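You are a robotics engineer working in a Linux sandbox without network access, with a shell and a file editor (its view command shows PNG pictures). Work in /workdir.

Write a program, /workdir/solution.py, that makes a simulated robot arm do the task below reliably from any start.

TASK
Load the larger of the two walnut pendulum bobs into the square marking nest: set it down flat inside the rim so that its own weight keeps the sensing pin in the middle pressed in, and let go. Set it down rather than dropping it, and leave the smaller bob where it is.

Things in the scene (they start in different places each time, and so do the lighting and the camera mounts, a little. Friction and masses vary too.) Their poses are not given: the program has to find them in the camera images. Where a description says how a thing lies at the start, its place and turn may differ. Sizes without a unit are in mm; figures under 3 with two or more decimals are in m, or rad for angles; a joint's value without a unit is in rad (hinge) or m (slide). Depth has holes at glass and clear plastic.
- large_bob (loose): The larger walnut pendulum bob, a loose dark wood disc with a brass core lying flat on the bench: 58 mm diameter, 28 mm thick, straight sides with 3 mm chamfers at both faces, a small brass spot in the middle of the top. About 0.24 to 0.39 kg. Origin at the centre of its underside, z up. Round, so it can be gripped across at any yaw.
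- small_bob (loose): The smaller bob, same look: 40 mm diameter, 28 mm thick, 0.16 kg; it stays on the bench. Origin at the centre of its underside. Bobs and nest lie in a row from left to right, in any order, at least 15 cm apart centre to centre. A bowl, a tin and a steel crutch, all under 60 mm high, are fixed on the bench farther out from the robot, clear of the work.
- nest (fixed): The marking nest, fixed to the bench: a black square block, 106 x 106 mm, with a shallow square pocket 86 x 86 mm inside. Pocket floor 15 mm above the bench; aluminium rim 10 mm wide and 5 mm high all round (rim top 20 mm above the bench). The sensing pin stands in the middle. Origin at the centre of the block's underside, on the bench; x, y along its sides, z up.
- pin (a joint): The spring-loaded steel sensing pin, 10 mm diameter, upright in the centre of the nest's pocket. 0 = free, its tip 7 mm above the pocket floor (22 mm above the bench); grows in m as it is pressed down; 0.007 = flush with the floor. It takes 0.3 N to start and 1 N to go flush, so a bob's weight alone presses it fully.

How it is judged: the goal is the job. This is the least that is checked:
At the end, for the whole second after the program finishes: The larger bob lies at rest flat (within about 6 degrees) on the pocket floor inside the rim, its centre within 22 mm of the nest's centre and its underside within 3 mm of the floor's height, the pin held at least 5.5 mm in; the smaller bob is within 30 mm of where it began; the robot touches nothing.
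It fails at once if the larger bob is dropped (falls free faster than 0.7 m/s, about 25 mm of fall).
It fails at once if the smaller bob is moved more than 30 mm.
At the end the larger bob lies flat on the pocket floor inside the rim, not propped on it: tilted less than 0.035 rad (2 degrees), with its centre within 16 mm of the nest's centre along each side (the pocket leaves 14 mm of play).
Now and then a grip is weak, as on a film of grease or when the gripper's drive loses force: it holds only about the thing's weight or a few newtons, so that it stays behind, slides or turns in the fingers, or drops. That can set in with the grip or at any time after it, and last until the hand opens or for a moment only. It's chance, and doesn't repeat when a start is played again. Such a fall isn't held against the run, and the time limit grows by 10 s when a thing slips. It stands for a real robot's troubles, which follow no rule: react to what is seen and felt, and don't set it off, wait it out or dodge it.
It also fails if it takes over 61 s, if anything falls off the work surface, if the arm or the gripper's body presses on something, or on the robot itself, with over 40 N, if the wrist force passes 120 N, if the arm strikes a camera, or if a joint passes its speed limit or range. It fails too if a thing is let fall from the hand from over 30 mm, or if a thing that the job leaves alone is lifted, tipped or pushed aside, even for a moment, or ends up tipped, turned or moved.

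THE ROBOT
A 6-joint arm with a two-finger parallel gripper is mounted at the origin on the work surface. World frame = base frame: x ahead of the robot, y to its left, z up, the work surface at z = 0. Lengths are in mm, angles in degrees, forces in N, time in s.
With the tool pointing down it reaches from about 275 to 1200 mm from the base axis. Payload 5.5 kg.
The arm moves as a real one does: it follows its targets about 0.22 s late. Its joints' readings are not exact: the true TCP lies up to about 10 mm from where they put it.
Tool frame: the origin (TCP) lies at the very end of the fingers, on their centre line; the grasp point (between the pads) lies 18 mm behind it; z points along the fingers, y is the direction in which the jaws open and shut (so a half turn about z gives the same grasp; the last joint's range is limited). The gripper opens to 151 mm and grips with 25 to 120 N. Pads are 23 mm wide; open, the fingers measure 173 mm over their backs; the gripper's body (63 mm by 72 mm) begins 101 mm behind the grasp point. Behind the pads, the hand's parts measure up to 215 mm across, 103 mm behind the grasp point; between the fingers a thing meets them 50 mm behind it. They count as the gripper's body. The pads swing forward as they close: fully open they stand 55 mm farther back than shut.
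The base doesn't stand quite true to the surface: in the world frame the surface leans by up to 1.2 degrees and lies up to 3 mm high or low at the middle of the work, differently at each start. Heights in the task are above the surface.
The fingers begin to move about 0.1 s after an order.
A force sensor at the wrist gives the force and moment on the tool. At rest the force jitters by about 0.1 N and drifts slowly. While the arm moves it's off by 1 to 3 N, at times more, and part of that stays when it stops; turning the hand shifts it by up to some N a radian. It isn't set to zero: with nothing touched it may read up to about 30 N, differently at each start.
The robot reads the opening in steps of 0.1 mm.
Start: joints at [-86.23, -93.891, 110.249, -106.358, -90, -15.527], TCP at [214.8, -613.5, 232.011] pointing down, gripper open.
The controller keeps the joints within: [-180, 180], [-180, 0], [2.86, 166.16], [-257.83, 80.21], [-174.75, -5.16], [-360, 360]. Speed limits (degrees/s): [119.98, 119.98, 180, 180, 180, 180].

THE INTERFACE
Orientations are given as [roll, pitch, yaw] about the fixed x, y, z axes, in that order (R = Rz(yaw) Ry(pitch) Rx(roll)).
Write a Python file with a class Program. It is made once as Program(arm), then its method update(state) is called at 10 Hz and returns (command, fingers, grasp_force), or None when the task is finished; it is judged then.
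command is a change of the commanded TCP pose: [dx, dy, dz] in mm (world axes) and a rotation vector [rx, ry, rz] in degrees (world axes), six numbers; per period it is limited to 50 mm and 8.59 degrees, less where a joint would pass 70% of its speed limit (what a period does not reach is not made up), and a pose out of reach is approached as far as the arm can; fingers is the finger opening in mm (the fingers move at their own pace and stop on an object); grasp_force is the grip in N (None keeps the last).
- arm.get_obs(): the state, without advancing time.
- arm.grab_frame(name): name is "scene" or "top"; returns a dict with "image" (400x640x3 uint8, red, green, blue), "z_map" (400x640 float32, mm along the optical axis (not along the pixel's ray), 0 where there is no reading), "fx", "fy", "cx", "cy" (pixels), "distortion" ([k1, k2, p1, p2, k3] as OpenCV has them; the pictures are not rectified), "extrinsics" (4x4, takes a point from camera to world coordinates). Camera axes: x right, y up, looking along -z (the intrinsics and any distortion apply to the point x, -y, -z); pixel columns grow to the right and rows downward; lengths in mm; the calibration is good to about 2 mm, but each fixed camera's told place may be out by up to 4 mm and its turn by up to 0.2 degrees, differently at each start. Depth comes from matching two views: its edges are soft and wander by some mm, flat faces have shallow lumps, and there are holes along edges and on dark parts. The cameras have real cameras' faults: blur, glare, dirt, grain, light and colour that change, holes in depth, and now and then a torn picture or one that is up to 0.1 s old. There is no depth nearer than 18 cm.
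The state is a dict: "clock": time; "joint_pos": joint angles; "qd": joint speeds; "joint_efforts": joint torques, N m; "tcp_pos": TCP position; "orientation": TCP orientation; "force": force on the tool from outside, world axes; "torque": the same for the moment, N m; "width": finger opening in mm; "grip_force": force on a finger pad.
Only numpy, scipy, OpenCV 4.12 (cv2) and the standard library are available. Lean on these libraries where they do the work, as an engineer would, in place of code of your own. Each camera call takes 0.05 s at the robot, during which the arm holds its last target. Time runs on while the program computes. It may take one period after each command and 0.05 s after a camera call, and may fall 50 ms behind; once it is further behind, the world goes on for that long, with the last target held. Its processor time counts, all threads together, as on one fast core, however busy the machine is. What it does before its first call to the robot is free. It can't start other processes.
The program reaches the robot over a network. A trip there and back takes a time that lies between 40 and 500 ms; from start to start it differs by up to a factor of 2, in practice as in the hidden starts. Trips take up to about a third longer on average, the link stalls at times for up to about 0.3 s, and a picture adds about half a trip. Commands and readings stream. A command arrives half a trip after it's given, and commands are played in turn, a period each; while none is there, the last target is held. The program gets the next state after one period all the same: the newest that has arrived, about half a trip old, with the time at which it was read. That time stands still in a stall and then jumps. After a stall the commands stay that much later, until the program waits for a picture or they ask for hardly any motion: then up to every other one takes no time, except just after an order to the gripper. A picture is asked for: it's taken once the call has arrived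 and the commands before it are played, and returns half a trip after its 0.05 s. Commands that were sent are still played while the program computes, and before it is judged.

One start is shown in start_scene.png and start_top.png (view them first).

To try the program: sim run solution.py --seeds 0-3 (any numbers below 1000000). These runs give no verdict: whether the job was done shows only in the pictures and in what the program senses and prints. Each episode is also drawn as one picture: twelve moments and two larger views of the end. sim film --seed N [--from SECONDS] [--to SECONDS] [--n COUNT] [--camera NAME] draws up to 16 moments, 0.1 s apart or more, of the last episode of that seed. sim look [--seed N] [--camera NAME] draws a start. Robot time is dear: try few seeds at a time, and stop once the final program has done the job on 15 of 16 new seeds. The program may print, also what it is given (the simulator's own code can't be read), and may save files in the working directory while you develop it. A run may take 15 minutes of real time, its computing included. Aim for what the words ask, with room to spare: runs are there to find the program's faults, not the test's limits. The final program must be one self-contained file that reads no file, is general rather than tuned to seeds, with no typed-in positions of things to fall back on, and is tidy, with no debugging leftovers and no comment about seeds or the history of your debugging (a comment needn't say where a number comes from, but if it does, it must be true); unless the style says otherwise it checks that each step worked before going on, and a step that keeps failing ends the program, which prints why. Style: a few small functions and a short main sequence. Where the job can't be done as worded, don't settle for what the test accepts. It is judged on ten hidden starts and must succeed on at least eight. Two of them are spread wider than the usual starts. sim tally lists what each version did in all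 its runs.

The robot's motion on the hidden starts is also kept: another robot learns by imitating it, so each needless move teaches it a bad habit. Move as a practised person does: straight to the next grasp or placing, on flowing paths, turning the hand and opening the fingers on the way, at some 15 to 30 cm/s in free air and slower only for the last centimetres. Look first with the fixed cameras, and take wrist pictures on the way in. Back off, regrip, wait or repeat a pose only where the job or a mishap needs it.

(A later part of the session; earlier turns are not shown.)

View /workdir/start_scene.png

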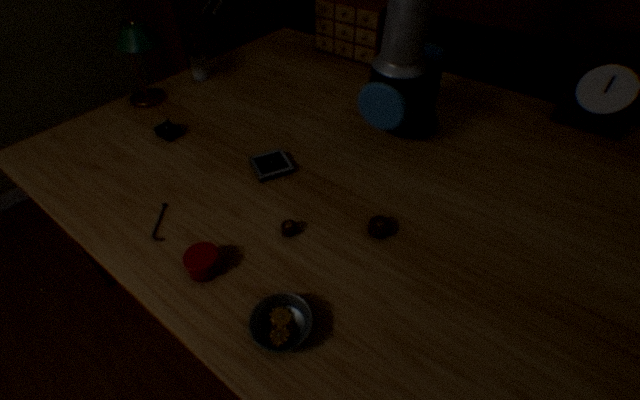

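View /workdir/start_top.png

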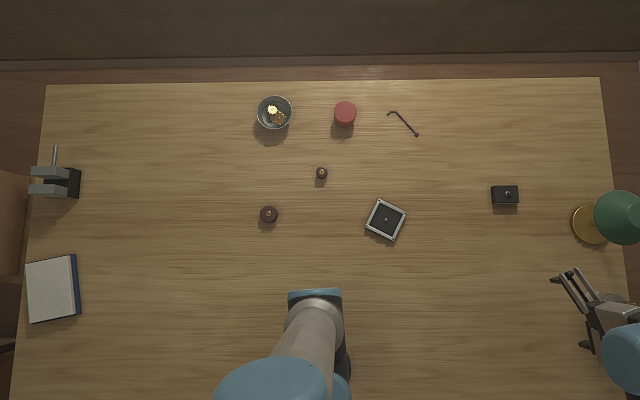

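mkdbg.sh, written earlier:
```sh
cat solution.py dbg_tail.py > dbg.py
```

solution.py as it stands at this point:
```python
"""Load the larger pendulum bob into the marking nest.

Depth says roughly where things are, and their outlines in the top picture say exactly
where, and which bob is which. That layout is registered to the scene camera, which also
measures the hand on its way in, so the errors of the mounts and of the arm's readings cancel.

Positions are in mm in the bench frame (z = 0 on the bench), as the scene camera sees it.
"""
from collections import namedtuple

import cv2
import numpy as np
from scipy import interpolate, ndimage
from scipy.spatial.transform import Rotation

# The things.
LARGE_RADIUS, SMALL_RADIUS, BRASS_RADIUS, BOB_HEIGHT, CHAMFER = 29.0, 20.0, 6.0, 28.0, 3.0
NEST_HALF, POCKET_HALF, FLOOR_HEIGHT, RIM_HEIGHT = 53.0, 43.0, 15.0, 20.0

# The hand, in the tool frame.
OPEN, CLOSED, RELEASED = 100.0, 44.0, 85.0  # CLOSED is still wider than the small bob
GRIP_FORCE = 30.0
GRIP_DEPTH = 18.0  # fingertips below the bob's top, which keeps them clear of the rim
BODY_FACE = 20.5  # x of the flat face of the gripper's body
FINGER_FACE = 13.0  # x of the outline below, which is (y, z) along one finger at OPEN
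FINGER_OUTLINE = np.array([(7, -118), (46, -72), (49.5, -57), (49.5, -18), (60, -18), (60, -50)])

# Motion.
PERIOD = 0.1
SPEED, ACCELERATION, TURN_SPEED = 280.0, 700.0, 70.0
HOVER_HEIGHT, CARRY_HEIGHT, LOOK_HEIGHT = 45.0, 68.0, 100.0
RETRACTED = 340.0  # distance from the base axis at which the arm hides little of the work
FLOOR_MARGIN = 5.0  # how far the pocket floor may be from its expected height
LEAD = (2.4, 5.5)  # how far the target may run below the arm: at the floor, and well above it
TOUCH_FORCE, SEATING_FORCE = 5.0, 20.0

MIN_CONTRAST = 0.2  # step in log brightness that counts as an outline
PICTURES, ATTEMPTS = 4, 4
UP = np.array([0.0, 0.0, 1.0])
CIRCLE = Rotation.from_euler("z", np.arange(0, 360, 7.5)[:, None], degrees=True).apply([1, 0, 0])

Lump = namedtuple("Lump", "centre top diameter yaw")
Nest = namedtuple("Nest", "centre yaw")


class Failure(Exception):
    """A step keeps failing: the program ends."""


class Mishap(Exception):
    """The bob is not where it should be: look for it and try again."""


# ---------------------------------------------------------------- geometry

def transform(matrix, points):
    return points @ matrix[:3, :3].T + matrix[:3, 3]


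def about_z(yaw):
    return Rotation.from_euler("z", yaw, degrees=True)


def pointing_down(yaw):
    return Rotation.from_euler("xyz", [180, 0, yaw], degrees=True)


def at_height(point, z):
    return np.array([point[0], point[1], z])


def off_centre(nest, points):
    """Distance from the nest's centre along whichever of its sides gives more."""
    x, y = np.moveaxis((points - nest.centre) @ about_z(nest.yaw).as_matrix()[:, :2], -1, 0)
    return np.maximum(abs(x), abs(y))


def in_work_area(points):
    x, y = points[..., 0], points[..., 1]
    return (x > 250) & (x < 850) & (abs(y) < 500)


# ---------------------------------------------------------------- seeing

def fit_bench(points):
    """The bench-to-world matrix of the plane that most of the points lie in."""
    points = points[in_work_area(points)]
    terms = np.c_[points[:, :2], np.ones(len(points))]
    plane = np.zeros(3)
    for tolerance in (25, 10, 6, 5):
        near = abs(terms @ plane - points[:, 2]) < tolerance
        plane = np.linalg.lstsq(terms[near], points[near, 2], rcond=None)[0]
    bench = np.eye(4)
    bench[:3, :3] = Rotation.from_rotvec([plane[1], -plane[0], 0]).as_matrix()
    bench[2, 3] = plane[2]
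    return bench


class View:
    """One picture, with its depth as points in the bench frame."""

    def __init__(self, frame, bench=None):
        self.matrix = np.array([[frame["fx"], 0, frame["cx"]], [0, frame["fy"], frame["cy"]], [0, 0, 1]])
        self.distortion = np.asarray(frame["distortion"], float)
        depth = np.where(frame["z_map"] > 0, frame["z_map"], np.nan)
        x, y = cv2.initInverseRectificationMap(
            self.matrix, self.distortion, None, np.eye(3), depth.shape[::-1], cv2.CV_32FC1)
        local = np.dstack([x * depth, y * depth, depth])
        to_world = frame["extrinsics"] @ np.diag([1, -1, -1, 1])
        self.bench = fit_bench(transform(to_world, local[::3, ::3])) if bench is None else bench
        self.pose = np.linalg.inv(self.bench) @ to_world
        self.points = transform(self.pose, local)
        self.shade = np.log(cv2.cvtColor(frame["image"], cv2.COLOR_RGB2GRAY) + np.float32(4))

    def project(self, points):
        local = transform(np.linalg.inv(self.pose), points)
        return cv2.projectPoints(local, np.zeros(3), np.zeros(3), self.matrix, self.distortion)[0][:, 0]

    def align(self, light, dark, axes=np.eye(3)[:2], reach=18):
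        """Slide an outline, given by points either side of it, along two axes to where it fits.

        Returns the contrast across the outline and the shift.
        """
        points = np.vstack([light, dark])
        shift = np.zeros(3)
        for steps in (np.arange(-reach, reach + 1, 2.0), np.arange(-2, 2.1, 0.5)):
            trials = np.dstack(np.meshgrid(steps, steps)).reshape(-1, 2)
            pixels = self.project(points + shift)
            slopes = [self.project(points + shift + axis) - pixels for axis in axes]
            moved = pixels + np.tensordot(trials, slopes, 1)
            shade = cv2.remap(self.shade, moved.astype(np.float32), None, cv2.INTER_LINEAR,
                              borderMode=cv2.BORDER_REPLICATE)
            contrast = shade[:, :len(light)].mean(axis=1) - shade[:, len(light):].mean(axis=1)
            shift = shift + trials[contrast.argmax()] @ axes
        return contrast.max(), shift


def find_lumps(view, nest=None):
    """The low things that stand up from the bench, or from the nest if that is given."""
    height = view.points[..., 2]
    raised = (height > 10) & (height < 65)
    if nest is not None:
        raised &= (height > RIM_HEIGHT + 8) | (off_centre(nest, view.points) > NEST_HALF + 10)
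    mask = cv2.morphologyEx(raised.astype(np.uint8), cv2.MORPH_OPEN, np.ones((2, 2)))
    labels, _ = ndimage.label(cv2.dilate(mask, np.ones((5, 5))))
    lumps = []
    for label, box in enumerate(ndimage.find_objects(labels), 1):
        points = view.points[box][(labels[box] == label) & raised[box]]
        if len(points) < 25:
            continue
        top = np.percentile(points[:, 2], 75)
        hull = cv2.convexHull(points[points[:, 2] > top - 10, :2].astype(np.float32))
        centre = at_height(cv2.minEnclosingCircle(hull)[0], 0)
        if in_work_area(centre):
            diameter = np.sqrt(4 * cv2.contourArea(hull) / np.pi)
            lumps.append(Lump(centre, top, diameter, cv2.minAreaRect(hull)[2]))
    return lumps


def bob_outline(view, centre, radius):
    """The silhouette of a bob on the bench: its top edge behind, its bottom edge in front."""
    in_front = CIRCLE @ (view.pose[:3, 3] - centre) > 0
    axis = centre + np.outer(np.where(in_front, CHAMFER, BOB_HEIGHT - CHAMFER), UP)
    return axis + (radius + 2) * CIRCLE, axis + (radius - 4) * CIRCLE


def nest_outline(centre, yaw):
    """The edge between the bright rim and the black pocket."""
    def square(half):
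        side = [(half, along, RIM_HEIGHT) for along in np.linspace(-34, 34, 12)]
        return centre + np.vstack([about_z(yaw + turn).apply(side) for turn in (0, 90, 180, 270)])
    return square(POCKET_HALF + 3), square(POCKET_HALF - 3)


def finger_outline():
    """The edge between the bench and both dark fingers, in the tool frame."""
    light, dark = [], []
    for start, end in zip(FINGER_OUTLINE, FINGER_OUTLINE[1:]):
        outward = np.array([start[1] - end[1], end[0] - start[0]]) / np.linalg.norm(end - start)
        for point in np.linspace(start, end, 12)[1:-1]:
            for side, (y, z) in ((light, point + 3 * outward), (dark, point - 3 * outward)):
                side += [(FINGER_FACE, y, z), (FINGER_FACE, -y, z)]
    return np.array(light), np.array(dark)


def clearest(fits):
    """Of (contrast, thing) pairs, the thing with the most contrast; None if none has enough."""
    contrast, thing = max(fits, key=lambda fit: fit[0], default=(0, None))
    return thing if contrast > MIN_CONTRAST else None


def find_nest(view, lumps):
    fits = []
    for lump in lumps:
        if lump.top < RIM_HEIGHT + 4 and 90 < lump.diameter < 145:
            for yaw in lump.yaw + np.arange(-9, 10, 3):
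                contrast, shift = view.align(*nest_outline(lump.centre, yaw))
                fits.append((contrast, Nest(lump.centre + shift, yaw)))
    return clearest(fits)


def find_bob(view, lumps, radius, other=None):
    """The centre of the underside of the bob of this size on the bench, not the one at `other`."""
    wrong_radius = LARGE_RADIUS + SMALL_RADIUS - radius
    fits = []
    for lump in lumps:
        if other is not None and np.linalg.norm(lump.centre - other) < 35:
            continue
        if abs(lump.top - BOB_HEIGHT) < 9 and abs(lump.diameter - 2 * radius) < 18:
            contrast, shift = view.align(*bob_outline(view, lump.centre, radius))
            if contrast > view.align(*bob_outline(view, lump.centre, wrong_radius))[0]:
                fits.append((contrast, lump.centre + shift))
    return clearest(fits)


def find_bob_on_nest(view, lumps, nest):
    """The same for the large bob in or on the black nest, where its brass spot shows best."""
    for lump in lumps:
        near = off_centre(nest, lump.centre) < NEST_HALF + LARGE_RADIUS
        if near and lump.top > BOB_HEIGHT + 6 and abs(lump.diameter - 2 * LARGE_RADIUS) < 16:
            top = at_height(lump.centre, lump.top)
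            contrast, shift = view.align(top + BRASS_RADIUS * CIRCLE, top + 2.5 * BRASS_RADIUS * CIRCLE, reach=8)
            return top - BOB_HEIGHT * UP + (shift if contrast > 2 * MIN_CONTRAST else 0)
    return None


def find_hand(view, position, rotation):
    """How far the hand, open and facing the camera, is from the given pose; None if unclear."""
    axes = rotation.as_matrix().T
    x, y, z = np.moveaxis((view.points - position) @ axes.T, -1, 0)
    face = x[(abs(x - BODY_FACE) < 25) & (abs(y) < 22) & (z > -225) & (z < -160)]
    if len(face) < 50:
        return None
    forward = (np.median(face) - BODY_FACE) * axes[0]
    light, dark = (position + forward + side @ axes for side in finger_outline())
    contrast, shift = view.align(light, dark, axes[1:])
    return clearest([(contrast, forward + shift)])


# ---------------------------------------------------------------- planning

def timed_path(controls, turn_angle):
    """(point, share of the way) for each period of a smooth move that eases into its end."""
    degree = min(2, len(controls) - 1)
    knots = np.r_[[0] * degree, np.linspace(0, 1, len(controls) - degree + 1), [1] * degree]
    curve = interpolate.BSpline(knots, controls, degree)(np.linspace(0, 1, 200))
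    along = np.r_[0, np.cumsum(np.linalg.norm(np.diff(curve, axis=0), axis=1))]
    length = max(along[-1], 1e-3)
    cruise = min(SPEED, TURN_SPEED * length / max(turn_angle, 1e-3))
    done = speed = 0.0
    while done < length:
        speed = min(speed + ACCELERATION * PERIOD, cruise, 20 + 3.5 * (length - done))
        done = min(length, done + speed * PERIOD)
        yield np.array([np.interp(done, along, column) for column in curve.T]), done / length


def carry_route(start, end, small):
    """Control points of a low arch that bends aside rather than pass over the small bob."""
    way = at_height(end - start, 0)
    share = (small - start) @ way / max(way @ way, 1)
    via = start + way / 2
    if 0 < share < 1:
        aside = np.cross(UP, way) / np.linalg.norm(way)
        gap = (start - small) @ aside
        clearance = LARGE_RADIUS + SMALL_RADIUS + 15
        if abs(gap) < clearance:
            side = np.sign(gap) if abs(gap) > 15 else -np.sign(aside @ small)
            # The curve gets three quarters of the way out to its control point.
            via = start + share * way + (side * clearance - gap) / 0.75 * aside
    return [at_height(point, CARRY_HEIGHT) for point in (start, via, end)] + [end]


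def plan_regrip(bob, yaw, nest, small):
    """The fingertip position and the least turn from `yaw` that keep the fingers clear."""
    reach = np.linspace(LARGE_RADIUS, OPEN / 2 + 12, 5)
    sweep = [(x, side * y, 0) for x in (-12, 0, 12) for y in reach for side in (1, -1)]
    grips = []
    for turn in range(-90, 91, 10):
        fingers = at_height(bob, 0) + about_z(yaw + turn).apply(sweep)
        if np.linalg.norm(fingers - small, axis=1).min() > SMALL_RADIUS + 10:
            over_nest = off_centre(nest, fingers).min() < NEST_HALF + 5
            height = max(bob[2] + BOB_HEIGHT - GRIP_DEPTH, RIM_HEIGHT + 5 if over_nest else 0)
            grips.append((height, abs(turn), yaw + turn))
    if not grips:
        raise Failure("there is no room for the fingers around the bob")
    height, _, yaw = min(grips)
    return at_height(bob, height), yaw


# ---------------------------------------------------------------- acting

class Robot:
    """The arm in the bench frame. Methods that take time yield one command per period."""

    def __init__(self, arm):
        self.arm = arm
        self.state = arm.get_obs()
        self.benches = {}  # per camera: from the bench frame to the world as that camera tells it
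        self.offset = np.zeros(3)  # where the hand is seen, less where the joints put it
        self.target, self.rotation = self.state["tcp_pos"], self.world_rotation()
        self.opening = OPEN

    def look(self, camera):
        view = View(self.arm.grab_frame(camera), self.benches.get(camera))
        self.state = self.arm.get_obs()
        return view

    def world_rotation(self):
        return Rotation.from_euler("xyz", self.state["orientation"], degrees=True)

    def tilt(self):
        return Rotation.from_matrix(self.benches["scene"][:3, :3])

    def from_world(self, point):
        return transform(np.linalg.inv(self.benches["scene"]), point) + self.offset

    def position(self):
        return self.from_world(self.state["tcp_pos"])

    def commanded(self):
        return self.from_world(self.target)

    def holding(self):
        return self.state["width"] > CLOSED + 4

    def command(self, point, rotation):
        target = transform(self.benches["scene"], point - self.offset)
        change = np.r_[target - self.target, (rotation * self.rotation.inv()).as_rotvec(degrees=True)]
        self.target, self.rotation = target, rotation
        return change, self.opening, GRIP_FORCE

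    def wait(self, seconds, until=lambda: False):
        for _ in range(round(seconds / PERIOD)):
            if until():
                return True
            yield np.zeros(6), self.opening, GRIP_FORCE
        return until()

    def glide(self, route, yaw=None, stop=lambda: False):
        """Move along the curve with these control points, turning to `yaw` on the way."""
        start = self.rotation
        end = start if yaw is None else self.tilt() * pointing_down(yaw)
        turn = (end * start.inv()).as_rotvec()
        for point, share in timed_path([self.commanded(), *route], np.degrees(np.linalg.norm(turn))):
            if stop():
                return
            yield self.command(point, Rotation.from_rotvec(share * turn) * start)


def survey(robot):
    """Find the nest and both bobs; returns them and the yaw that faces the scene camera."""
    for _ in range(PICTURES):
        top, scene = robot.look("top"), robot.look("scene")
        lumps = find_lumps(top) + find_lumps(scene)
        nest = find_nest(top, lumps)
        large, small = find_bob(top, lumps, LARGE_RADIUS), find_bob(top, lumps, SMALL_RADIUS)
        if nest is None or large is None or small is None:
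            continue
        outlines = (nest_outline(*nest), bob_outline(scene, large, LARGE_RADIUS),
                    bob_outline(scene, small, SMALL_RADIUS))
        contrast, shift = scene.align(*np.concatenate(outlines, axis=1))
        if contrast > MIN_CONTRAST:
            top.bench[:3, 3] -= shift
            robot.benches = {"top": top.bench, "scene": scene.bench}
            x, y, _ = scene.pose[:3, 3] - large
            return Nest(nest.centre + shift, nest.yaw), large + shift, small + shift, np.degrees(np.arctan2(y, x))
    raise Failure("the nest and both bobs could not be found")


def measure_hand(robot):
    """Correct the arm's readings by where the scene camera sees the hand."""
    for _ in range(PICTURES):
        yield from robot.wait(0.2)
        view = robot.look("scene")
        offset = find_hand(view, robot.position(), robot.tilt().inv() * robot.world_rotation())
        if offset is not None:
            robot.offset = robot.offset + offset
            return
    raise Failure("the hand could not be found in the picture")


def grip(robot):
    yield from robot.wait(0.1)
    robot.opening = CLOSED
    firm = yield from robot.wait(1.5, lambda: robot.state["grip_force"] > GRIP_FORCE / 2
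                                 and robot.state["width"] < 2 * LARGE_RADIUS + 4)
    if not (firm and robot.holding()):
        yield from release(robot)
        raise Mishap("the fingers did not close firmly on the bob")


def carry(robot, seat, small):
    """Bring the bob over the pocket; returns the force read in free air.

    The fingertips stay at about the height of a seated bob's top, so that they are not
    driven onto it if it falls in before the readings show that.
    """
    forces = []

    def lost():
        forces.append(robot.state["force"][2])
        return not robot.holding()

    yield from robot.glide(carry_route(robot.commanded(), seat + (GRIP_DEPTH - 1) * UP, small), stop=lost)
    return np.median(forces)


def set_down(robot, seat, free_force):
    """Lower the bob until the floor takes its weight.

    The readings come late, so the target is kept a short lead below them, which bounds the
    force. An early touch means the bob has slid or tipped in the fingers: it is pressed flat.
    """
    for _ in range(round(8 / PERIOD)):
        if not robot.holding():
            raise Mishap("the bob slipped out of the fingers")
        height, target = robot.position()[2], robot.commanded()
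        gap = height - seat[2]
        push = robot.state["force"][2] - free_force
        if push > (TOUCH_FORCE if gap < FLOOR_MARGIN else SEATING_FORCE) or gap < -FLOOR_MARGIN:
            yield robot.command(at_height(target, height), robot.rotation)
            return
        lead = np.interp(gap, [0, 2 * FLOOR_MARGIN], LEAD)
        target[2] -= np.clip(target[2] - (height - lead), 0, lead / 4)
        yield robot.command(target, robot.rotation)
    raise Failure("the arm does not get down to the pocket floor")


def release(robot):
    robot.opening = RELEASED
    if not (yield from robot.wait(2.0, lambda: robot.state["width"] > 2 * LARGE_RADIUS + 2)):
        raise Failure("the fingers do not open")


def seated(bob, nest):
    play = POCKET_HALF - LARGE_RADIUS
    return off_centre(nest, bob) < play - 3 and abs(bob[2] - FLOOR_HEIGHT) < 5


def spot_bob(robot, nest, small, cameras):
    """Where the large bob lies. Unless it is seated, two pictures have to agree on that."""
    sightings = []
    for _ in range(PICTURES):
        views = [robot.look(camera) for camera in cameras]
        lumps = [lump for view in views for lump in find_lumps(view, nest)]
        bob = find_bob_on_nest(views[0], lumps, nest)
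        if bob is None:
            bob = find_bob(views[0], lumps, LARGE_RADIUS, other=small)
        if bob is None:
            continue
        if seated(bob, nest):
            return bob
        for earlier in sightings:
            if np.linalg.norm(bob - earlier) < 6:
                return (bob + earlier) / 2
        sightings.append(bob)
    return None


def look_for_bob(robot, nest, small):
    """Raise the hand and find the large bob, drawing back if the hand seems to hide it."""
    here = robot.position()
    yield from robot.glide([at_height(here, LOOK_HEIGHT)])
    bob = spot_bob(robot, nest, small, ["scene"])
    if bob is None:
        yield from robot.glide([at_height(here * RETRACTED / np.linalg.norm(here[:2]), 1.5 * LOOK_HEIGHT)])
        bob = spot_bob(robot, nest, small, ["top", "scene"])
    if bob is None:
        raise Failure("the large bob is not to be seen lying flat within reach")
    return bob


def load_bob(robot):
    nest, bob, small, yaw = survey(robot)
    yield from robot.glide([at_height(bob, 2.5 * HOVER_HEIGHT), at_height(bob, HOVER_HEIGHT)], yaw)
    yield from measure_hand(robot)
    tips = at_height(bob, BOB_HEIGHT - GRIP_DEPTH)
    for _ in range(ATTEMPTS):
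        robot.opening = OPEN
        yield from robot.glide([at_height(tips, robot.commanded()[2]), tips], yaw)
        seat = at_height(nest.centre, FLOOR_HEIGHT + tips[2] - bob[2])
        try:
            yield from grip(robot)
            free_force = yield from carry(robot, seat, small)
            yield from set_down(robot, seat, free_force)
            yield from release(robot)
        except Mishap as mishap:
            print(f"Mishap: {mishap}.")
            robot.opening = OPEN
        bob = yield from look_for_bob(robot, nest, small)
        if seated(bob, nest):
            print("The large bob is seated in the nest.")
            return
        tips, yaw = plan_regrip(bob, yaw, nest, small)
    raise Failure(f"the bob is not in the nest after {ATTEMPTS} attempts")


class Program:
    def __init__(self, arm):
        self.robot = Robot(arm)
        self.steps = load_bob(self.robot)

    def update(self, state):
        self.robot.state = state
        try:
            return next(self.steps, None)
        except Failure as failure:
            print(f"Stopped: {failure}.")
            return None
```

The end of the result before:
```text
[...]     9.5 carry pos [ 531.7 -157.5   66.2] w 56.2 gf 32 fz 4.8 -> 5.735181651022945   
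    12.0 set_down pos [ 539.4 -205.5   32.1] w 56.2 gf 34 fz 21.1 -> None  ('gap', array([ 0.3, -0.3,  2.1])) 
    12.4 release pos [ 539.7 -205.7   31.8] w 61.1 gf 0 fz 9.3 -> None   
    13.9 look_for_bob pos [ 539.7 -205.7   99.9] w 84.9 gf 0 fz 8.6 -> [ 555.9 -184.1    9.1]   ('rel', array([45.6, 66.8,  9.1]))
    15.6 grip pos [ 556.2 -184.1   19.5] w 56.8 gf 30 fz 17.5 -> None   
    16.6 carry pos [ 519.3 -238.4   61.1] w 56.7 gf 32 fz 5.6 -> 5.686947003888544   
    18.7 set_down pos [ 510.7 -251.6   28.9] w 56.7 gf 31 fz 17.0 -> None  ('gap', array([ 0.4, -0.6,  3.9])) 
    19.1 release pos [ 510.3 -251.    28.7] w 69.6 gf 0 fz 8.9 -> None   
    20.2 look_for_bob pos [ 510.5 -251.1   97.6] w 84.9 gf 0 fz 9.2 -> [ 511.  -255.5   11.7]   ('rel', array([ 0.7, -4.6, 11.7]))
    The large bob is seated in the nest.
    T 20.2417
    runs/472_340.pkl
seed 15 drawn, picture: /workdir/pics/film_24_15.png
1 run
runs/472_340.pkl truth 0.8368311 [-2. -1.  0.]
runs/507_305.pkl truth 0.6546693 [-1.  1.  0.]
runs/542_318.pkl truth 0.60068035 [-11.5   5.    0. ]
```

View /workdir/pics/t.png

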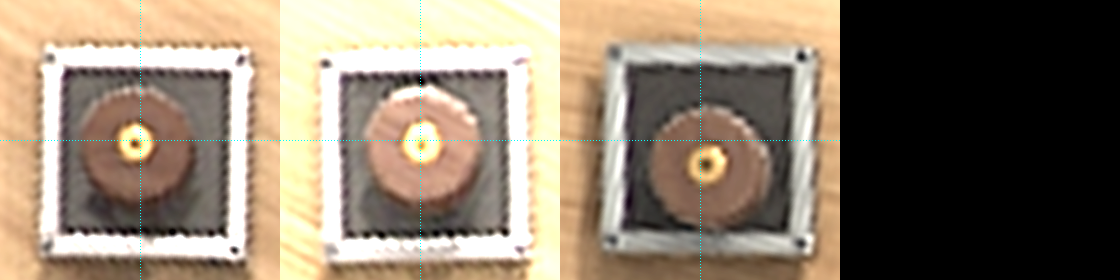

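```bash
cd /workdir; python3 - <<'E'
import pickle,numpy as np
np.set_printoptions(precision=1,suppress=True,linewidth=200)
LOG=pickle.load(open('/workdir/runs/507_305.pkl','rb'))[0]
for s,t,w in LOG:
    if 8.8<s['clock']<10 or abs(s['force'][2]-1)>15: print(round(s['clock'],2),t,s['tcp_pos'],s['force'],w,round(s['width'],1),round(s['grip_force']))
E
sim film --seed 18 --from 8.8 --to 10.3 --n 12
```

```text
8.82 [ 615.5 -262.8   55.6] [ 595.7 -157.7   69.5] [ -8.3 -17.6  -2.4] 44.0 56.0 32
8.91 [ 616.7 -268.3   51. ] [ 600.7 -182.8   68.7] [-10.5 -17.5  -1.7] 44.0 56.0 32
8.97 [ 617.2 -270.5   46.9] [ 604.1 -200.6   67.5] [ -7.9 -19.1  -0.6] 44.0 56.0 32
9.11 [ 617.4 -270.9   43.9] [ 609.9 -231.1   63.5] [-10.9 -19.4   0.8] 44.0 57.5 1
9.21 [ 617.4 -270.9   43.9] [ 613.  -247.5   59.8] [-11.1 -19.3   0.4] 44.0 64.0 0
9.32 [ 617.4 -270.9   43.9] [ 615.3 -259.8   54.8] [ -9.1 -18.1   1.4] 44.0 60.3 0
9.41 [ 617.1 -270.2   50.8] [ 616.2 -264.9   51.2] [-10.2 -18.4   0.8] 100.0 47.0 0
9.52 [ 616.6 -268.8   64.7] [ 618.  -268.9   48.8] [-16.4 -10.6  45.4] 100.0 44.1 22
9.61 [ 616.1 -267.3   79.7] [ 619.5 -271.1   48.7] [-19.4  -7.   62.4] 100.0 44.1 30
9.72 [ 615.7 -266.4   89.5] [ 620.1 -272.2   48.8] [ -7.6 -25.1  21.1] 100.0 46.7 10
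9.82 [ 615.5 -265.7   95.8] [ 617.5 -270.5   48.5] [-10.1 -17.2  -1. ] 100.0 61.1 0
9.92 [ 615.3 -265.3   99.9] [ 616.8 -269.5   55.7] [-10.1 -18.2   1.5] 100.0 77.1 0
15.87 [ 617.6 -270.9   27.9] [ 618.1 -271.3   27.8] [-15.  -14.9  20.1] 85.0 56.0 34
15.99 [ 617.6 -270.9   27.9] [ 618.6 -271.6   27.7] [-16.5 -13.6  29.4] 85.0 56.0 35
16.07 [ 617.6 -270.9   27.9] [ 618.8 -271.8   27.7] [-17.3 -12.9  34. ] 85.0 56.0 35
16.07 [ 617.6 -270.9   27.9] [ 618.8 -271.8   27.7] [-17.3 -12.9  34. ] 85.0 56.0 35
picture: /workdir/pics/part_0_18.png
```

```bash
cd /workdir; python3 - <<'E'
s=open('solution.py').read()
def rep(a,b):
    global s
    assert s.count(a)==1,a
    s=s.replace(a,b)
rep('''    play = POCKET_HALF - LARGE_RADIUS
    return off_centre(nest, bob) < play - 3 and''','''    """Whether the bob is at floor height and too far from the rim to be propped on it."""
    play = POCKET_HALF - LARGE_RADIUS
    return off_centre(nest, bob) < play - 5 and''')
rep('''            print("The large bob is seated in the nest.")''','''            print(f"The large bob is seated, {off_centre(nest, bob):.0f} mm from the nest's centre.")''')
rep('''            x, y, _ = scene.pose[:3, 3] - large
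            return Nest(nest.centre + shift, nest.yaw), large + shift, small + shift, np.degrees(np.arctan2(y, x))
''','''            x, y, _ = scene.pose[:3, 3] - large
            yaw = np.degrees(np.arctan2(y, x))
            return Nest(nest.centre + shift, nest.yaw), large + shift, small + shift, yaw
''')
rep('''            contrast, shift = view.align(top + BRASS_RADIUS * CIRCLE, top + 2.5 * BRASS_RADIUS * CIRCLE, reach=8)
''','''            brass = BRASS_RADIUS * CIRCLE
            contrast, shift = view.align(top + brass, top + 2.5 * brass, reach=8)
''')
open('solution.py','w').write(s)
E
sed -n '1,50p;290,470p' solution.py; sim run solution.py --seeds 100-103
```

```text
"""Load the larger pendulum bob into the marking nest.

Depth says roughly where things are, and their outlines in the top picture say exactly
where, and which bob is which. That layout is registered to the scene camera, which also
measures the hand on its way in, so the errors of the mounts and of the arm's readings cancel.

Positions are in mm in the bench frame (z = 0 on the bench), as the scene camera sees it.
"""
from collections import namedtuple

import cv2
import numpy as np
from scipy import interpolate, ndimage
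from scipy.spatial.transform import Rotation

# The things.
LARGE_RADIUS, SMALL_RADIUS, BRASS_RADIUS, BOB_HEIGHT, CHAMFER = 29.0, 20.0, 6.0, 28.0, 3.0
NEST_HALF, POCKET_HALF, FLOOR_HEIGHT, RIM_HEIGHT = 53.0, 43.0, 15.0, 20.0

# The hand, in the tool frame.
OPEN, CLOSED, RELEASED = 100.0, 44.0, 85.0  # CLOSED is still wider than the small bob
GRIP_FORCE = 30.0
GRIP_DEPTH = 18.0  # fingertips below the bob's top, which keeps them clear of the rim
BODY_FACE = 20.5  # x of the flat face of the gripper's body
FINGER_FACE = 13.0  # x of the outline below, which is (y, z) along one finger at OPEN
FINGER_OUTLINE = np.array([(7, -118), (46, -72), (49.5, -57), (49.5, -18), (60, -18), (60, -50)])

# Motion.
PERIOD = 0.1
SPEED, ACCELERATION, TURN_SPEED = 280.0, 700.0, 70.0
HOVER_HEIGHT, CARRY_HEIGHT, LOOK_HEIGHT = 45.0, 68.0, 100.0
RETRACTED = 340.0  # distance from the base axis at which the arm hides little of the work
FLOOR_MARGIN = 5.0  # how far the pocket floor may be from its expected height
LEAD = (2.4, 5.5)  # how far the target may run below the arm: at the floor, and well above it
TOUCH_FORCE, SEATING_FORCE = 5.0, 20.0

MIN_CONTRAST = 0.2  # step in log brightness that counts as an outline
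PICTURES, ATTEMPTS = 4, 4
UP = np.array([0.0, 0.0, 1.0])
CIRCLE = Rotation.from_euler("z", np.arange(0, 360, 7.5)[:, None], degrees=True).apply([1, 0, 0])

Lump = namedtuple("Lump", "centre top diameter yaw")
Nest = namedtuple("Nest", "centre yaw")


class Failure(Exception):
    """A step keeps failing: the program ends."""


class Mishap(Exception):

# ---------------------------------------------------------------- acting

class Robot:
    """The arm in the bench frame. Methods that take time yield one command per period."""

    def __init__(self, arm):
        self.arm = arm
        self.state = arm.get_obs()
        self.benches = {}  # per camera: from the bench frame to the world as that camera tells it
        self.offset = np.zeros(3)  # where the hand is seen, less where the joints put it
        self.target, self.rotation = self.state["tcp_pos"], self.world_rotation()
        self.opening = OPEN

    def look(self, camera):
        view = View(self.arm.grab_frame(camera), self.benches.get(camera))
        self.state = self.arm.get_obs()
        return view

    def world_rotation(self):
        return Rotation.from_euler("xyz", self.state["orientation"], degrees=True)

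    def tilt(self):
        return Rotation.from_matrix(self.benches["scene"][:3, :3])

    def from_world(self, point):
        return transform(np.linalg.inv(self.benches["scene"]), point) + self.offset

    def position(self):
        return self.from_world(self.state["tcp_pos"])

    def commanded(self):
        return self.from_world(self.target)

    def holding(self):
        return self.state["width"] > CLOSED + 4

    def command(self, point, rotation):
        target = transform(self.benches["scene"], point - self.offset)
        change = np.r_[target - self.target, (rotation * self.rotation.inv()).as_rotvec(degrees=True)]
        self.target, self.rotation = target, rotation
        return change, self.opening, GRIP_FORCE

    def wait(self, seconds, until=lambda: False):
        for _ in range(round(seconds / PERIOD)):
            if until():
                return True
            yield np.zeros(6), self.opening, GRIP_FORCE
        return until()

    def glide(self, route, yaw=None, stop=lambda: False):
        """Move along the curve with these control points, turning to `yaw` on the way."""
        start = self.rotation
        end = start if yaw is None else self.tilt() * pointing_down(yaw)
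        turn = (end * start.inv()).as_rotvec()
        for point, share in timed_path([self.commanded(), *route], np.degrees(np.linalg.norm(turn))):
            if stop():
                return
            yield self.command(point, Rotation.from_rotvec(share * turn) * start)


def survey(robot):
    """Find the nest and both bobs; returns them and the yaw that faces the scene camera."""
    for _ in range(PICTURES):
        top, scene = robot.look("top"), robot.look("scene")
        lumps = find_lumps(top) + find_lumps(scene)
        nest = find_nest(top, lumps)
        large, small = find_bob(top, lumps, LARGE_RADIUS), find_bob(top, lumps, SMALL_RADIUS)
        if nest is None or large is None or small is None:
            continue
        outlines = (nest_outline(*nest), bob_outline(scene, large, LARGE_RADIUS),
                    bob_outline(scene, small, SMALL_RADIUS))
        contrast, shift = scene.align(*np.concatenate(outlines, axis=1))
        if contrast > MIN_CONTRAST:
            top.bench[:3, 3] -= shift
            robot.benches = {"top": top.bench, "scene": scene.bench}
            x, y, _ = scene.pose[:3, 3] - large
            yaw = np.degrees(np.arctan2(y, x))
            return Nest(nest.centre + shift, nest.yaw), large + shift, small + shift, yaw
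    raise Failure("the nest and both bobs could not be found")


def measure_hand(robot):
    """Correct the arm's readings by where the scene camera sees the hand."""
    for _ in range(PICTURES):
        yield from robot.wait(0.2)
        view = robot.look("scene")
        offset = find_hand(view, robot.position(), robot.tilt().inv() * robot.world_rotation())
        if offset is not None:
            robot.offset = robot.offset + offset
            return
    raise Failure("the hand could not be found in the picture")


def grip(robot):
    yield from robot.wait(0.1)
    robot.opening = CLOSED
    firm = yield from robot.wait(1.5, lambda: robot.state["grip_force"] > GRIP_FORCE / 2
                                 and robot.state["width"] < 2 * LARGE_RADIUS + 4)
    if not (firm and robot.holding()):
        yield from release(robot)
        raise Mishap("the fingers did not close firmly on the bob")


def carry(robot, seat, small):
    """Bring the bob over the pocket; returns the force read in free air.

    The fingertips stay at about the height of a seated bob's top, so that they are not
    driven onto it if it falls in before the readings show that.
    """
    forces = []

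    def lost():
        forces.append(robot.state["force"][2])
        return not robot.holding()

    yield from robot.glide(carry_route(robot.commanded(), seat + (GRIP_DEPTH - 1) * UP, small), stop=lost)
    return np.median(forces)


def set_down(robot, seat, free_force):
    """Lower the bob until the floor takes its weight.

    The readings come late, so the target is kept a short lead below them, which bounds the
    force. An early touch means the bob has slid or tipped in the fingers: it is pressed flat.
    """
    for _ in range(round(8 / PERIOD)):
        if not robot.holding():
            raise Mishap("the bob slipped out of the fingers")
        height, target = robot.position()[2], robot.commanded()
        gap = height - seat[2]
        push = robot.state["force"][2] - free_force
        if push > (TOUCH_FORCE if gap < FLOOR_MARGIN else SEATING_FORCE) or gap < -FLOOR_MARGIN:
            yield robot.command(at_height(target, height), robot.rotation)
            return
        lead = np.interp(gap, [0, 2 * FLOOR_MARGIN], LEAD)
        target[2] -= np.clip(target[2] - (height - lead), 0, lead / 4)
        yield robot.command(target, robot.rotation)
    raise Failure("the arm does not get down to the pocket floor")


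def release(robot):
    robot.opening = RELEASED
    if not (yield from robot.wait(2.0, lambda: robot.state["width"] > 2 * LARGE_RADIUS + 2)):
        raise Failure("the fingers do not open")


def seated(bob, nest):
    """Whether the bob is at floor height and too far from the rim to be propped on it."""
    play = POCKET_HALF - LARGE_RADIUS
    return off_centre(nest, bob) < play - 5 and abs(bob[2] - FLOOR_HEIGHT) < 5


def spot_bob(robot, nest, small, cameras):
    """Where the large bob lies. Unless it is seated, two pictures have to agree on that."""
    sightings = []
    for _ in range(PICTURES):
        views = [robot.look(camera) for camera in cameras]
        lumps = [lump for view in views for lump in find_lumps(view, nest)]
        bob = find_bob_on_nest(views[0], lumps, nest)
        if bob is None:
            bob = find_bob(views[0], lumps, LARGE_RADIUS, other=small)
        if bob is None:
            continue
        if seated(bob, nest):
            return bob
        for earlier in sightings:
            if np.linalg.norm(bob - earlier) < 6:
                return (bob + earlier) / 2
        sightings.append(bob)
    return None


def look_for_bob(robot, nest, small):
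    """Raise the hand and find the large bob, drawing back if the hand seems to hide it."""
    here = robot.position()
    yield from robot.glide([at_height(here, LOOK_HEIGHT)])
    bob = spot_bob(robot, nest, small, ["scene"])
    if bob is None:
        yield from robot.glide([at_height(here * RETRACTED / np.linalg.norm(here[:2]), 1.5 * LOOK_HEIGHT)])
        bob = spot_bob(robot, nest, small, ["top", "scene"])
seed 100: ran (13.55 s, 0.05 s of it while the program computed)
  peaks (forces smoothed over 0.04 s; joint_speed as a share of its limit): {'wrist_N': 30.06, 'joint_speed': 0.25}
  printed:
    The large bob is seated, 4 mm from the nest's centre.
seed 101: ran (12.77 s, 0.07 s of it while the program computed)
  peaks (forces smoothed over 0.04 s; joint_speed as a share of its limit): {'wrist_N': 33.33, 'joint_speed': 0.33}
  printed:
    The large bob is seated, 1 mm from the nest's centre.
seed 102: ran (14.07 s, 0.07 s of it while the program computed)
  peaks (forces smoothed over 0.04 s; joint_speed as a share of its limit): {'wrist_N': 37.16, 'joint_speed': 0.31}
  printed:
    The large bob is seated, 4 mm from the nest's centre.
seed 103: ran (13.93 s, 0.07 s of it while the program computed)
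  peaks (forces smoothed over 0.04 s; joint_speed as a share of its limit): {'wrist_N': 32.04, 'joint_speed': 0.26}
  printed:
    The large bob is seated, 2 mm from the nest's centre.
seed 100 drawn, picture: /workdir/pics/film_30_100.png
seed 101 drawn, picture: /workdir/pics/film_30_101.png
seed 102 drawn, picture: /workdir/pics/film_30_102.png
seed 103 drawn, picture: /workdir/pics/film_30_103.png
4 run
```

```bash
cd /workdir; sim run solution.py --seeds 104-109 | grep -v drawn
```

View /workdir/pics/film_30_102.png

```text
seed 104: ran (15.03 s, 0.07 s of it while the program computed)
  peaks (forces smoothed over 0.04 s; joint_speed as a share of its limit): {'wrist_N': 21.65, 'joint_speed': 0.3}
  printed:
    The large bob is seated, 6 mm from the nest's centre.
seed 105: ran (11.59 s, 0.05 s of it while the program computed)
  peaks (forces smoothed over 0.04 s; joint_speed as a share of its limit): {'wrist_N': 25.84, 'joint_speed': 0.23}
  printed:
    The large bob is seated, 1 mm from the nest's centre.
seed 106: ran (12.56 s, 0.08 s of it while the program computed)
  peaks (forces smoothed over 0.04 s; joint_speed as a share of its limit): {'wrist_N': 27.19, 'joint_speed': 0.26}
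  printed:
    The large bob is seated, 3 mm from the nest's centre.
seed 107: ran (12.93 s, 0.06 s of it while the program computed)
  peaks (forces smoothed over 0.04 s; joint_speed as a share of its limit): {'wrist_N': 36.5, 'joint_speed': 0.32}
  printed:
    The large bob is seated, 1 mm from the nest's centre.
seed 108: ran (13.69 s)
  peaks (forces smoothed over 0.04 s; joint_speed as a share of its limit): {'wrist_N': 13.91, 'joint_speed': 0.25}
  printed:
    The large bob is seated, 4 mm from the nest's centre.
seed 109: ran (12.86 s)
  peaks (forces smoothed over 0.04 s; joint_speed as a share of its limit): {'wrist_N': 33.11, 'joint_speed': 0.29}
  printed:
    The large bob is seated, 3 mm from the nest's centre.
6 run
```

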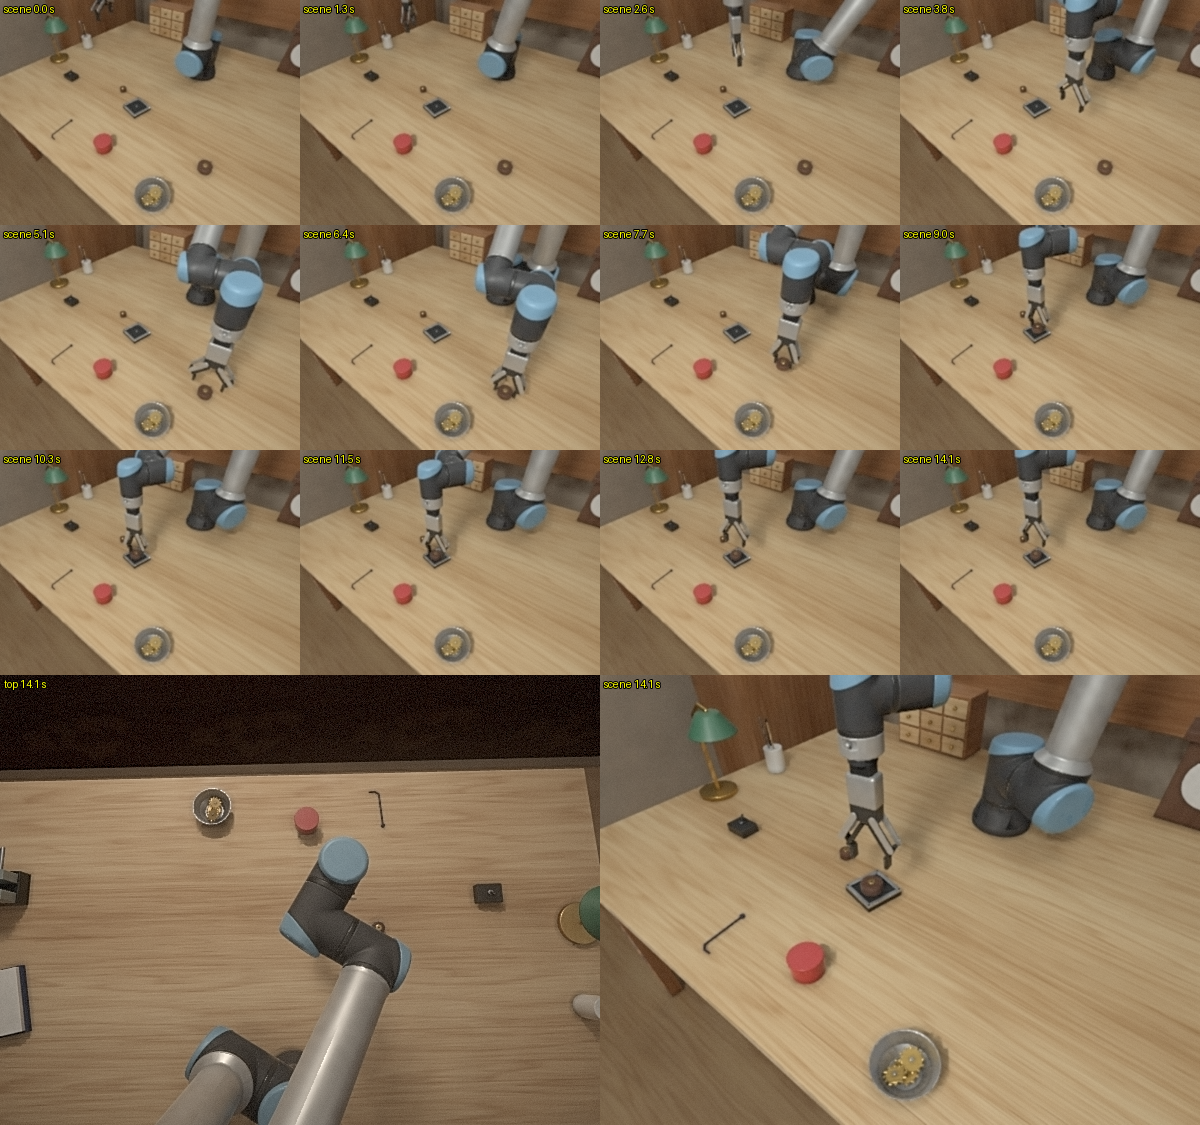

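```bash
cd /workdir; sim run solution.py --seeds 110-115 | grep -v drawn; python3 - <<'E'
import cv2,glob,numpy as np
ims=[]
for s in range(100,116):
    im=cv2.imread(glob.glob(f'pics/film_*_{s}.png')[0])
    a=cv2.resize(im[0:225,0:300],(600,450))[130:370,120:500]; b=im[675:1125,600:1200][130:370,120:500].copy()
    cv2.putText(b,str(s),(5,230),0,.6,(0,255,255),2); ims.append(np.vstack([cv2.resize(a,None,fx=1,fy=1),b]))
for k in(0,1): cv2.imwrite(f'pics/end{k}.png',np.vstack([np.hstack(ims[8*k+i:8*k+i+4]) for i in(0,4)]))
E
sim tally | tail -8
```

View /workdir/pics/end0.png

View /workdir/pics/end1.png

```text
seed 110: ran (13.95 s, 0.07 s of it while the program computed)
  peaks (forces smoothed over 0.04 s; joint_speed as a share of its limit): {'wrist_N': 30.19, 'joint_speed': 0.31}
  printed:
    The large bob is seated, 7 mm from the nest's centre.
seed 111: ran (12.78 s, 0.07 s of it while the program computed)
  peaks (forces smoothed over 0.04 s; joint_speed as a share of its limit): {'wrist_N': 27.22, 'joint_speed': 0.27}
  printed:
    The large bob is seated, 3 mm from the nest's centre.
seed 112: ran (14.86 s, 0.07 s of it while the program computed)
  peaks (forces smoothed over 0.04 s; joint_speed as a share of its limit): {'wrist_N': 27.46, 'joint_speed': 0.44}
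  printed:
    The large bob is seated, 2 mm from the nest's centre.
seed 113: ran (12.82 s, 0.07 s of it while the program computed)
  peaks (forces smoothed over 0.04 s; joint_speed as a share of its limit): {'wrist_N': 38.91, 'joint_speed': 0.32}
  printed:
    The large bob is seated, 2 mm from the nest's centre.
seed 114: ran (11.72 s, 0.06 s of it while the program computed)
  peaks (forces smoothed over 0.04 s; joint_speed as a share of its limit): {'wrist_N': 22.21, 'joint_speed': 0.24}
  printed:
    The large bob is seated, 4 mm from the nest's centre.
seed 115: ran (14.94 s, 0.05 s of it while the program computed)
  peaks (forces smoothed over 0.04 s; joint_speed as a share of its limit): {'wrist_N': 23.25, 'joint_speed': 0.38}
  printed:
    The large bob is seated, 5 mm from the nest's centre.
6 run
version 9, f4.py: 1 runs, on seeds 13; peak wrist force 66 N, highest fall 0 mm, largest shift of a thing to be left alone 0 mm
version 10, f1.py: 1 runs, on seeds 14; peak wrist force 59 N, highest fall 0 mm, largest shift of a thing to be left alone 0 mm
version 11, f3.py: 1 runs, on seeds 16; peak wrist force 27 N, highest fall 0 mm, largest shift of a thing to be left alone 0 mm
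version 12, f2.py: 1 runs, on seeds 15; peak wrist force 2 N, highest fall 0 mm, largest shift of a thing to be left alone 26 mm
version 13, f1.py: 1 runs, on seeds 17; peak wrist force 10 N, highest fall 0 mm, largest shift of a thing to be left alone 0 mm
version 14, f3.py: 1 runs, on seeds 18; peak wrist force 64 N, highest fall 17 mm, largest shift of a thing to be left alone 0 mm
version 15, f2.py: 1 runs, on seeds 15; peak wrist force 28 N, highest fall 1 mm, largest shift of a thing to be left alone 0 mm
version 16, solution.py as it stands: 16 runs, on seeds 100-115; peak wrist force 39 N, highest fall 0 mm, largest shift of a thing to be left alone 0 mm
```

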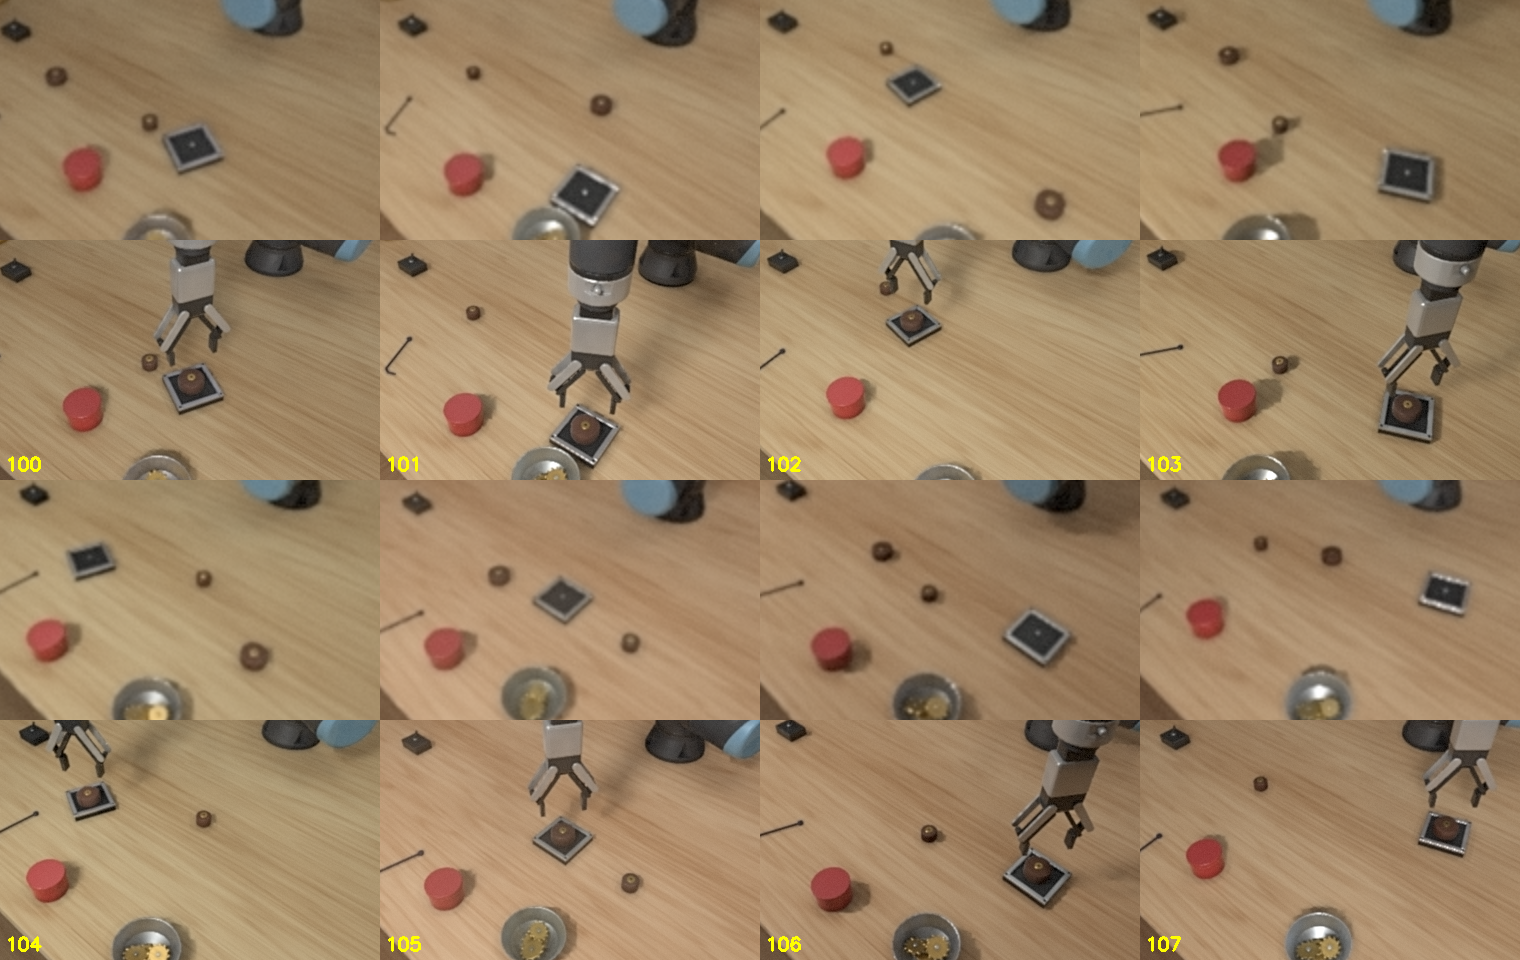

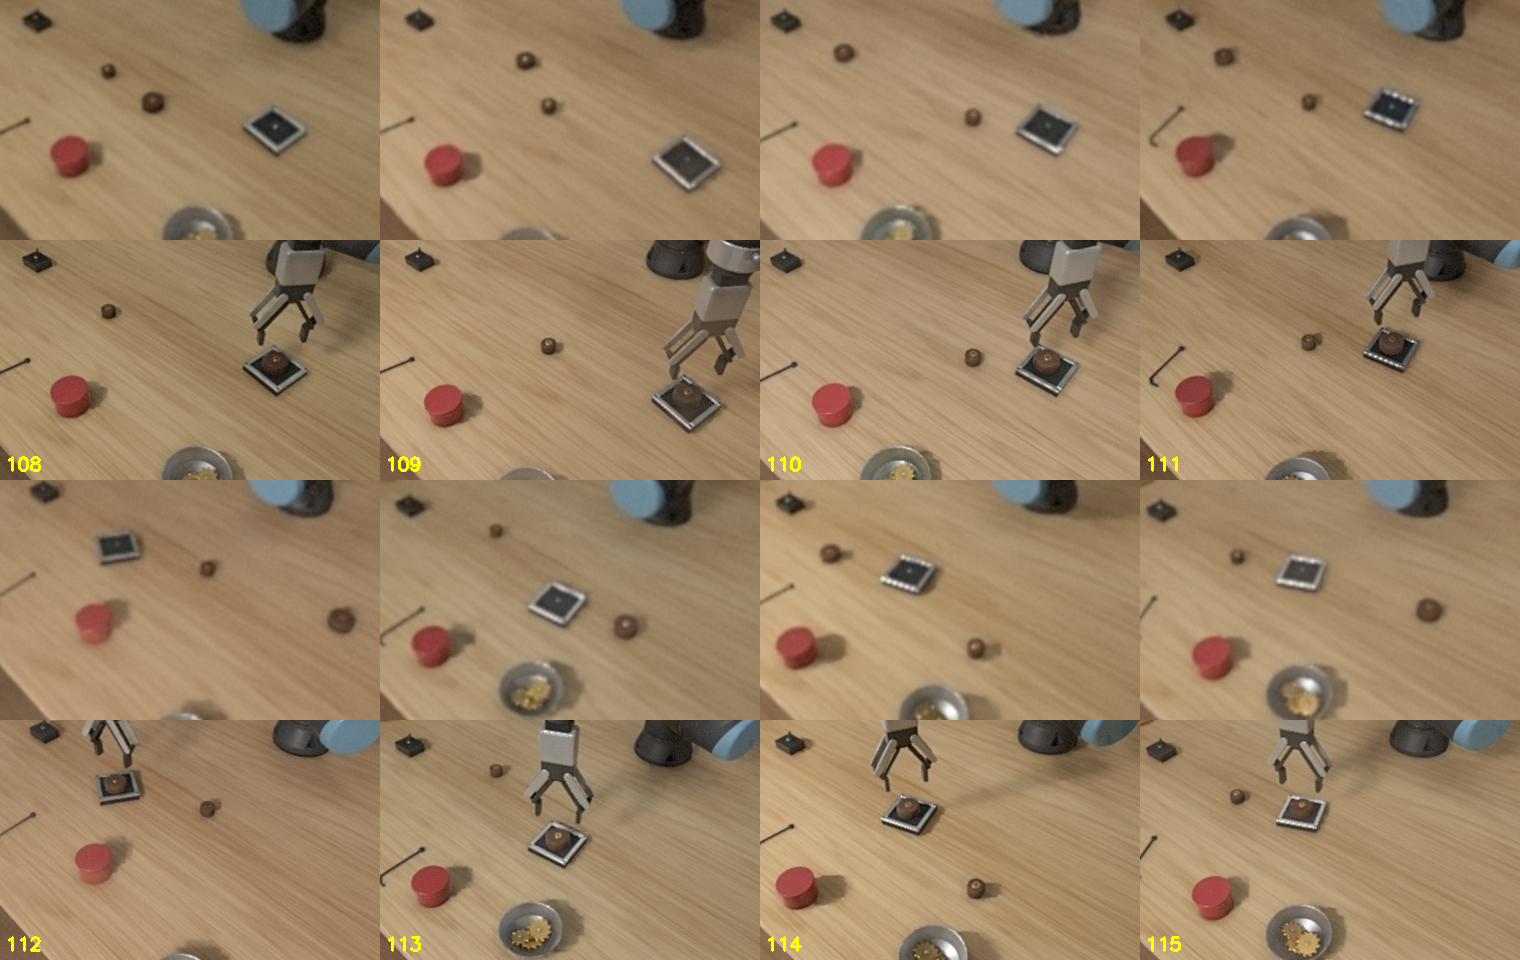

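```bash
cd /workdir; sim look --seed 101 --camera top; sim tally | head -9; tail -48 solution.py
```

```text
picture: /workdir/pics/look_1.png
versions 1-4: 12 runs
version 5, dbg.py: 4 runs, on seeds 0-3; peak wrist force 28 N, highest fall 0 mm, largest shift of a thing to be left alone 0 mm
version 6, f3.py: 1 runs, on seeds 12; peak wrist force 92 N, highest fall 0 mm, largest shift of a thing to be left alone 0 mm
version 7, f2.py: 1 runs, on seeds 11; peak wrist force 19 N, highest fall 2 mm, largest shift of a thing to be left alone 0 mm
version 8, f1.py: 1 runs, on seeds 10; peak wrist force 15 N, highest fall 0 mm, largest shift of a thing to be left alone 0 mm
version 9, f4.py: 1 runs, on seeds 13; peak wrist force 66 N, highest fall 0 mm, largest shift of a thing to be left alone 0 mm
version 10, f1.py: 1 runs, on seeds 14; peak wrist force 59 N, highest fall 0 mm, largest shift of a thing to be left alone 0 mm
version 11, f3.py: 1 runs, on seeds 16; peak wrist force 27 N, highest fall 0 mm, largest shift of a thing to be left alone 0 mm
version 12, f2.py: 1 runs, on seeds 15; peak wrist force 2 N, highest fall 0 mm, largest shift of a thing to be left alone 26 mm
    here = robot.position()
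    yield from robot.glide([at_height(here, LOOK_HEIGHT)])
    bob = spot_bob(robot, nest, small, ["scene"])
    if bob is None:
        yield from robot.glide([at_height(here * RETRACTED / np.linalg.norm(here[:2]), 1.5 * LOOK_HEIGHT)])
        bob = spot_bob(robot, nest, small, ["top", "scene"])
    if bob is None:
        raise Failure("the large bob is not to be seen lying flat within reach")
    return bob


def load_bob(robot):
    nest, bob, small, yaw = survey(robot)
    yield from robot.glide([at_height(bob, 2.5 * HOVER_HEIGHT), at_height(bob, HOVER_HEIGHT)], yaw)
    yield from measure_hand(robot)
    tips = at_height(bob, BOB_HEIGHT - GRIP_DEPTH)
    for _ in range(ATTEMPTS):
        robot.opening = OPEN
        yield from robot.glide([at_height(tips, robot.commanded()[2]), tips], yaw)
        seat = at_height(nest.centre, FLOOR_HEIGHT + tips[2] - bob[2])
        try:
            yield from grip(robot)
            free_force = yield from carry(robot, seat, small)
            yield from set_down(robot, seat, free_force)
            yield from release(robot)
        except Mishap as mishap:
            print(f"Mishap: {mishap}.")
            robot.opening = OPEN
        bob = yield from look_for_bob(robot, nest, small)
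        if seated(bob, nest):
            print(f"The large bob is seated, {off_centre(nest, bob):.0f} mm from the nest's centre.")
            return
        tips, yaw = plan_regrip(bob, yaw, nest, small)
    raise Failure(f"the bob is not in the nest after {ATTEMPTS} attempts")


class Program:
    def __init__(self, arm):
        self.robot = Robot(arm)
        self.steps = load_bob(self.robot)

    def update(self, state):
        self.robot.state = state
        try:
            return next(self.steps, None)
        except Failure as failure:
            print(f"Stopped: {failure}.")
            return None
```

View /workdir/pics/look_1.png

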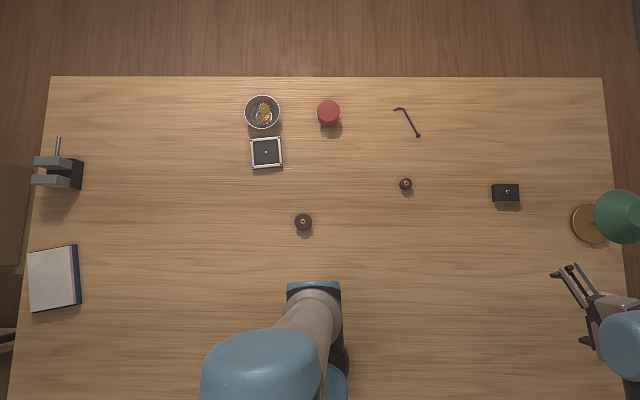

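```bash
cd /workdir; rm -rf data data2 many old runs __pycache__ probe*.py v[2-5].py viz.py per.py off.py bias.py size.py spot.py truth.py f[1-4].py dbg.py dbg_tail.py mkdbg.sh; ls; sim tally | tail -1
```

```text
pics
solution.py
start_scene.png
start_top.png
version 16, solution.py as it stands: 16 runs, on seeds 100-115; peak wrist force 39 N, highest fall 0 mm, largest shift of a thing to be left alone 0 mm
```

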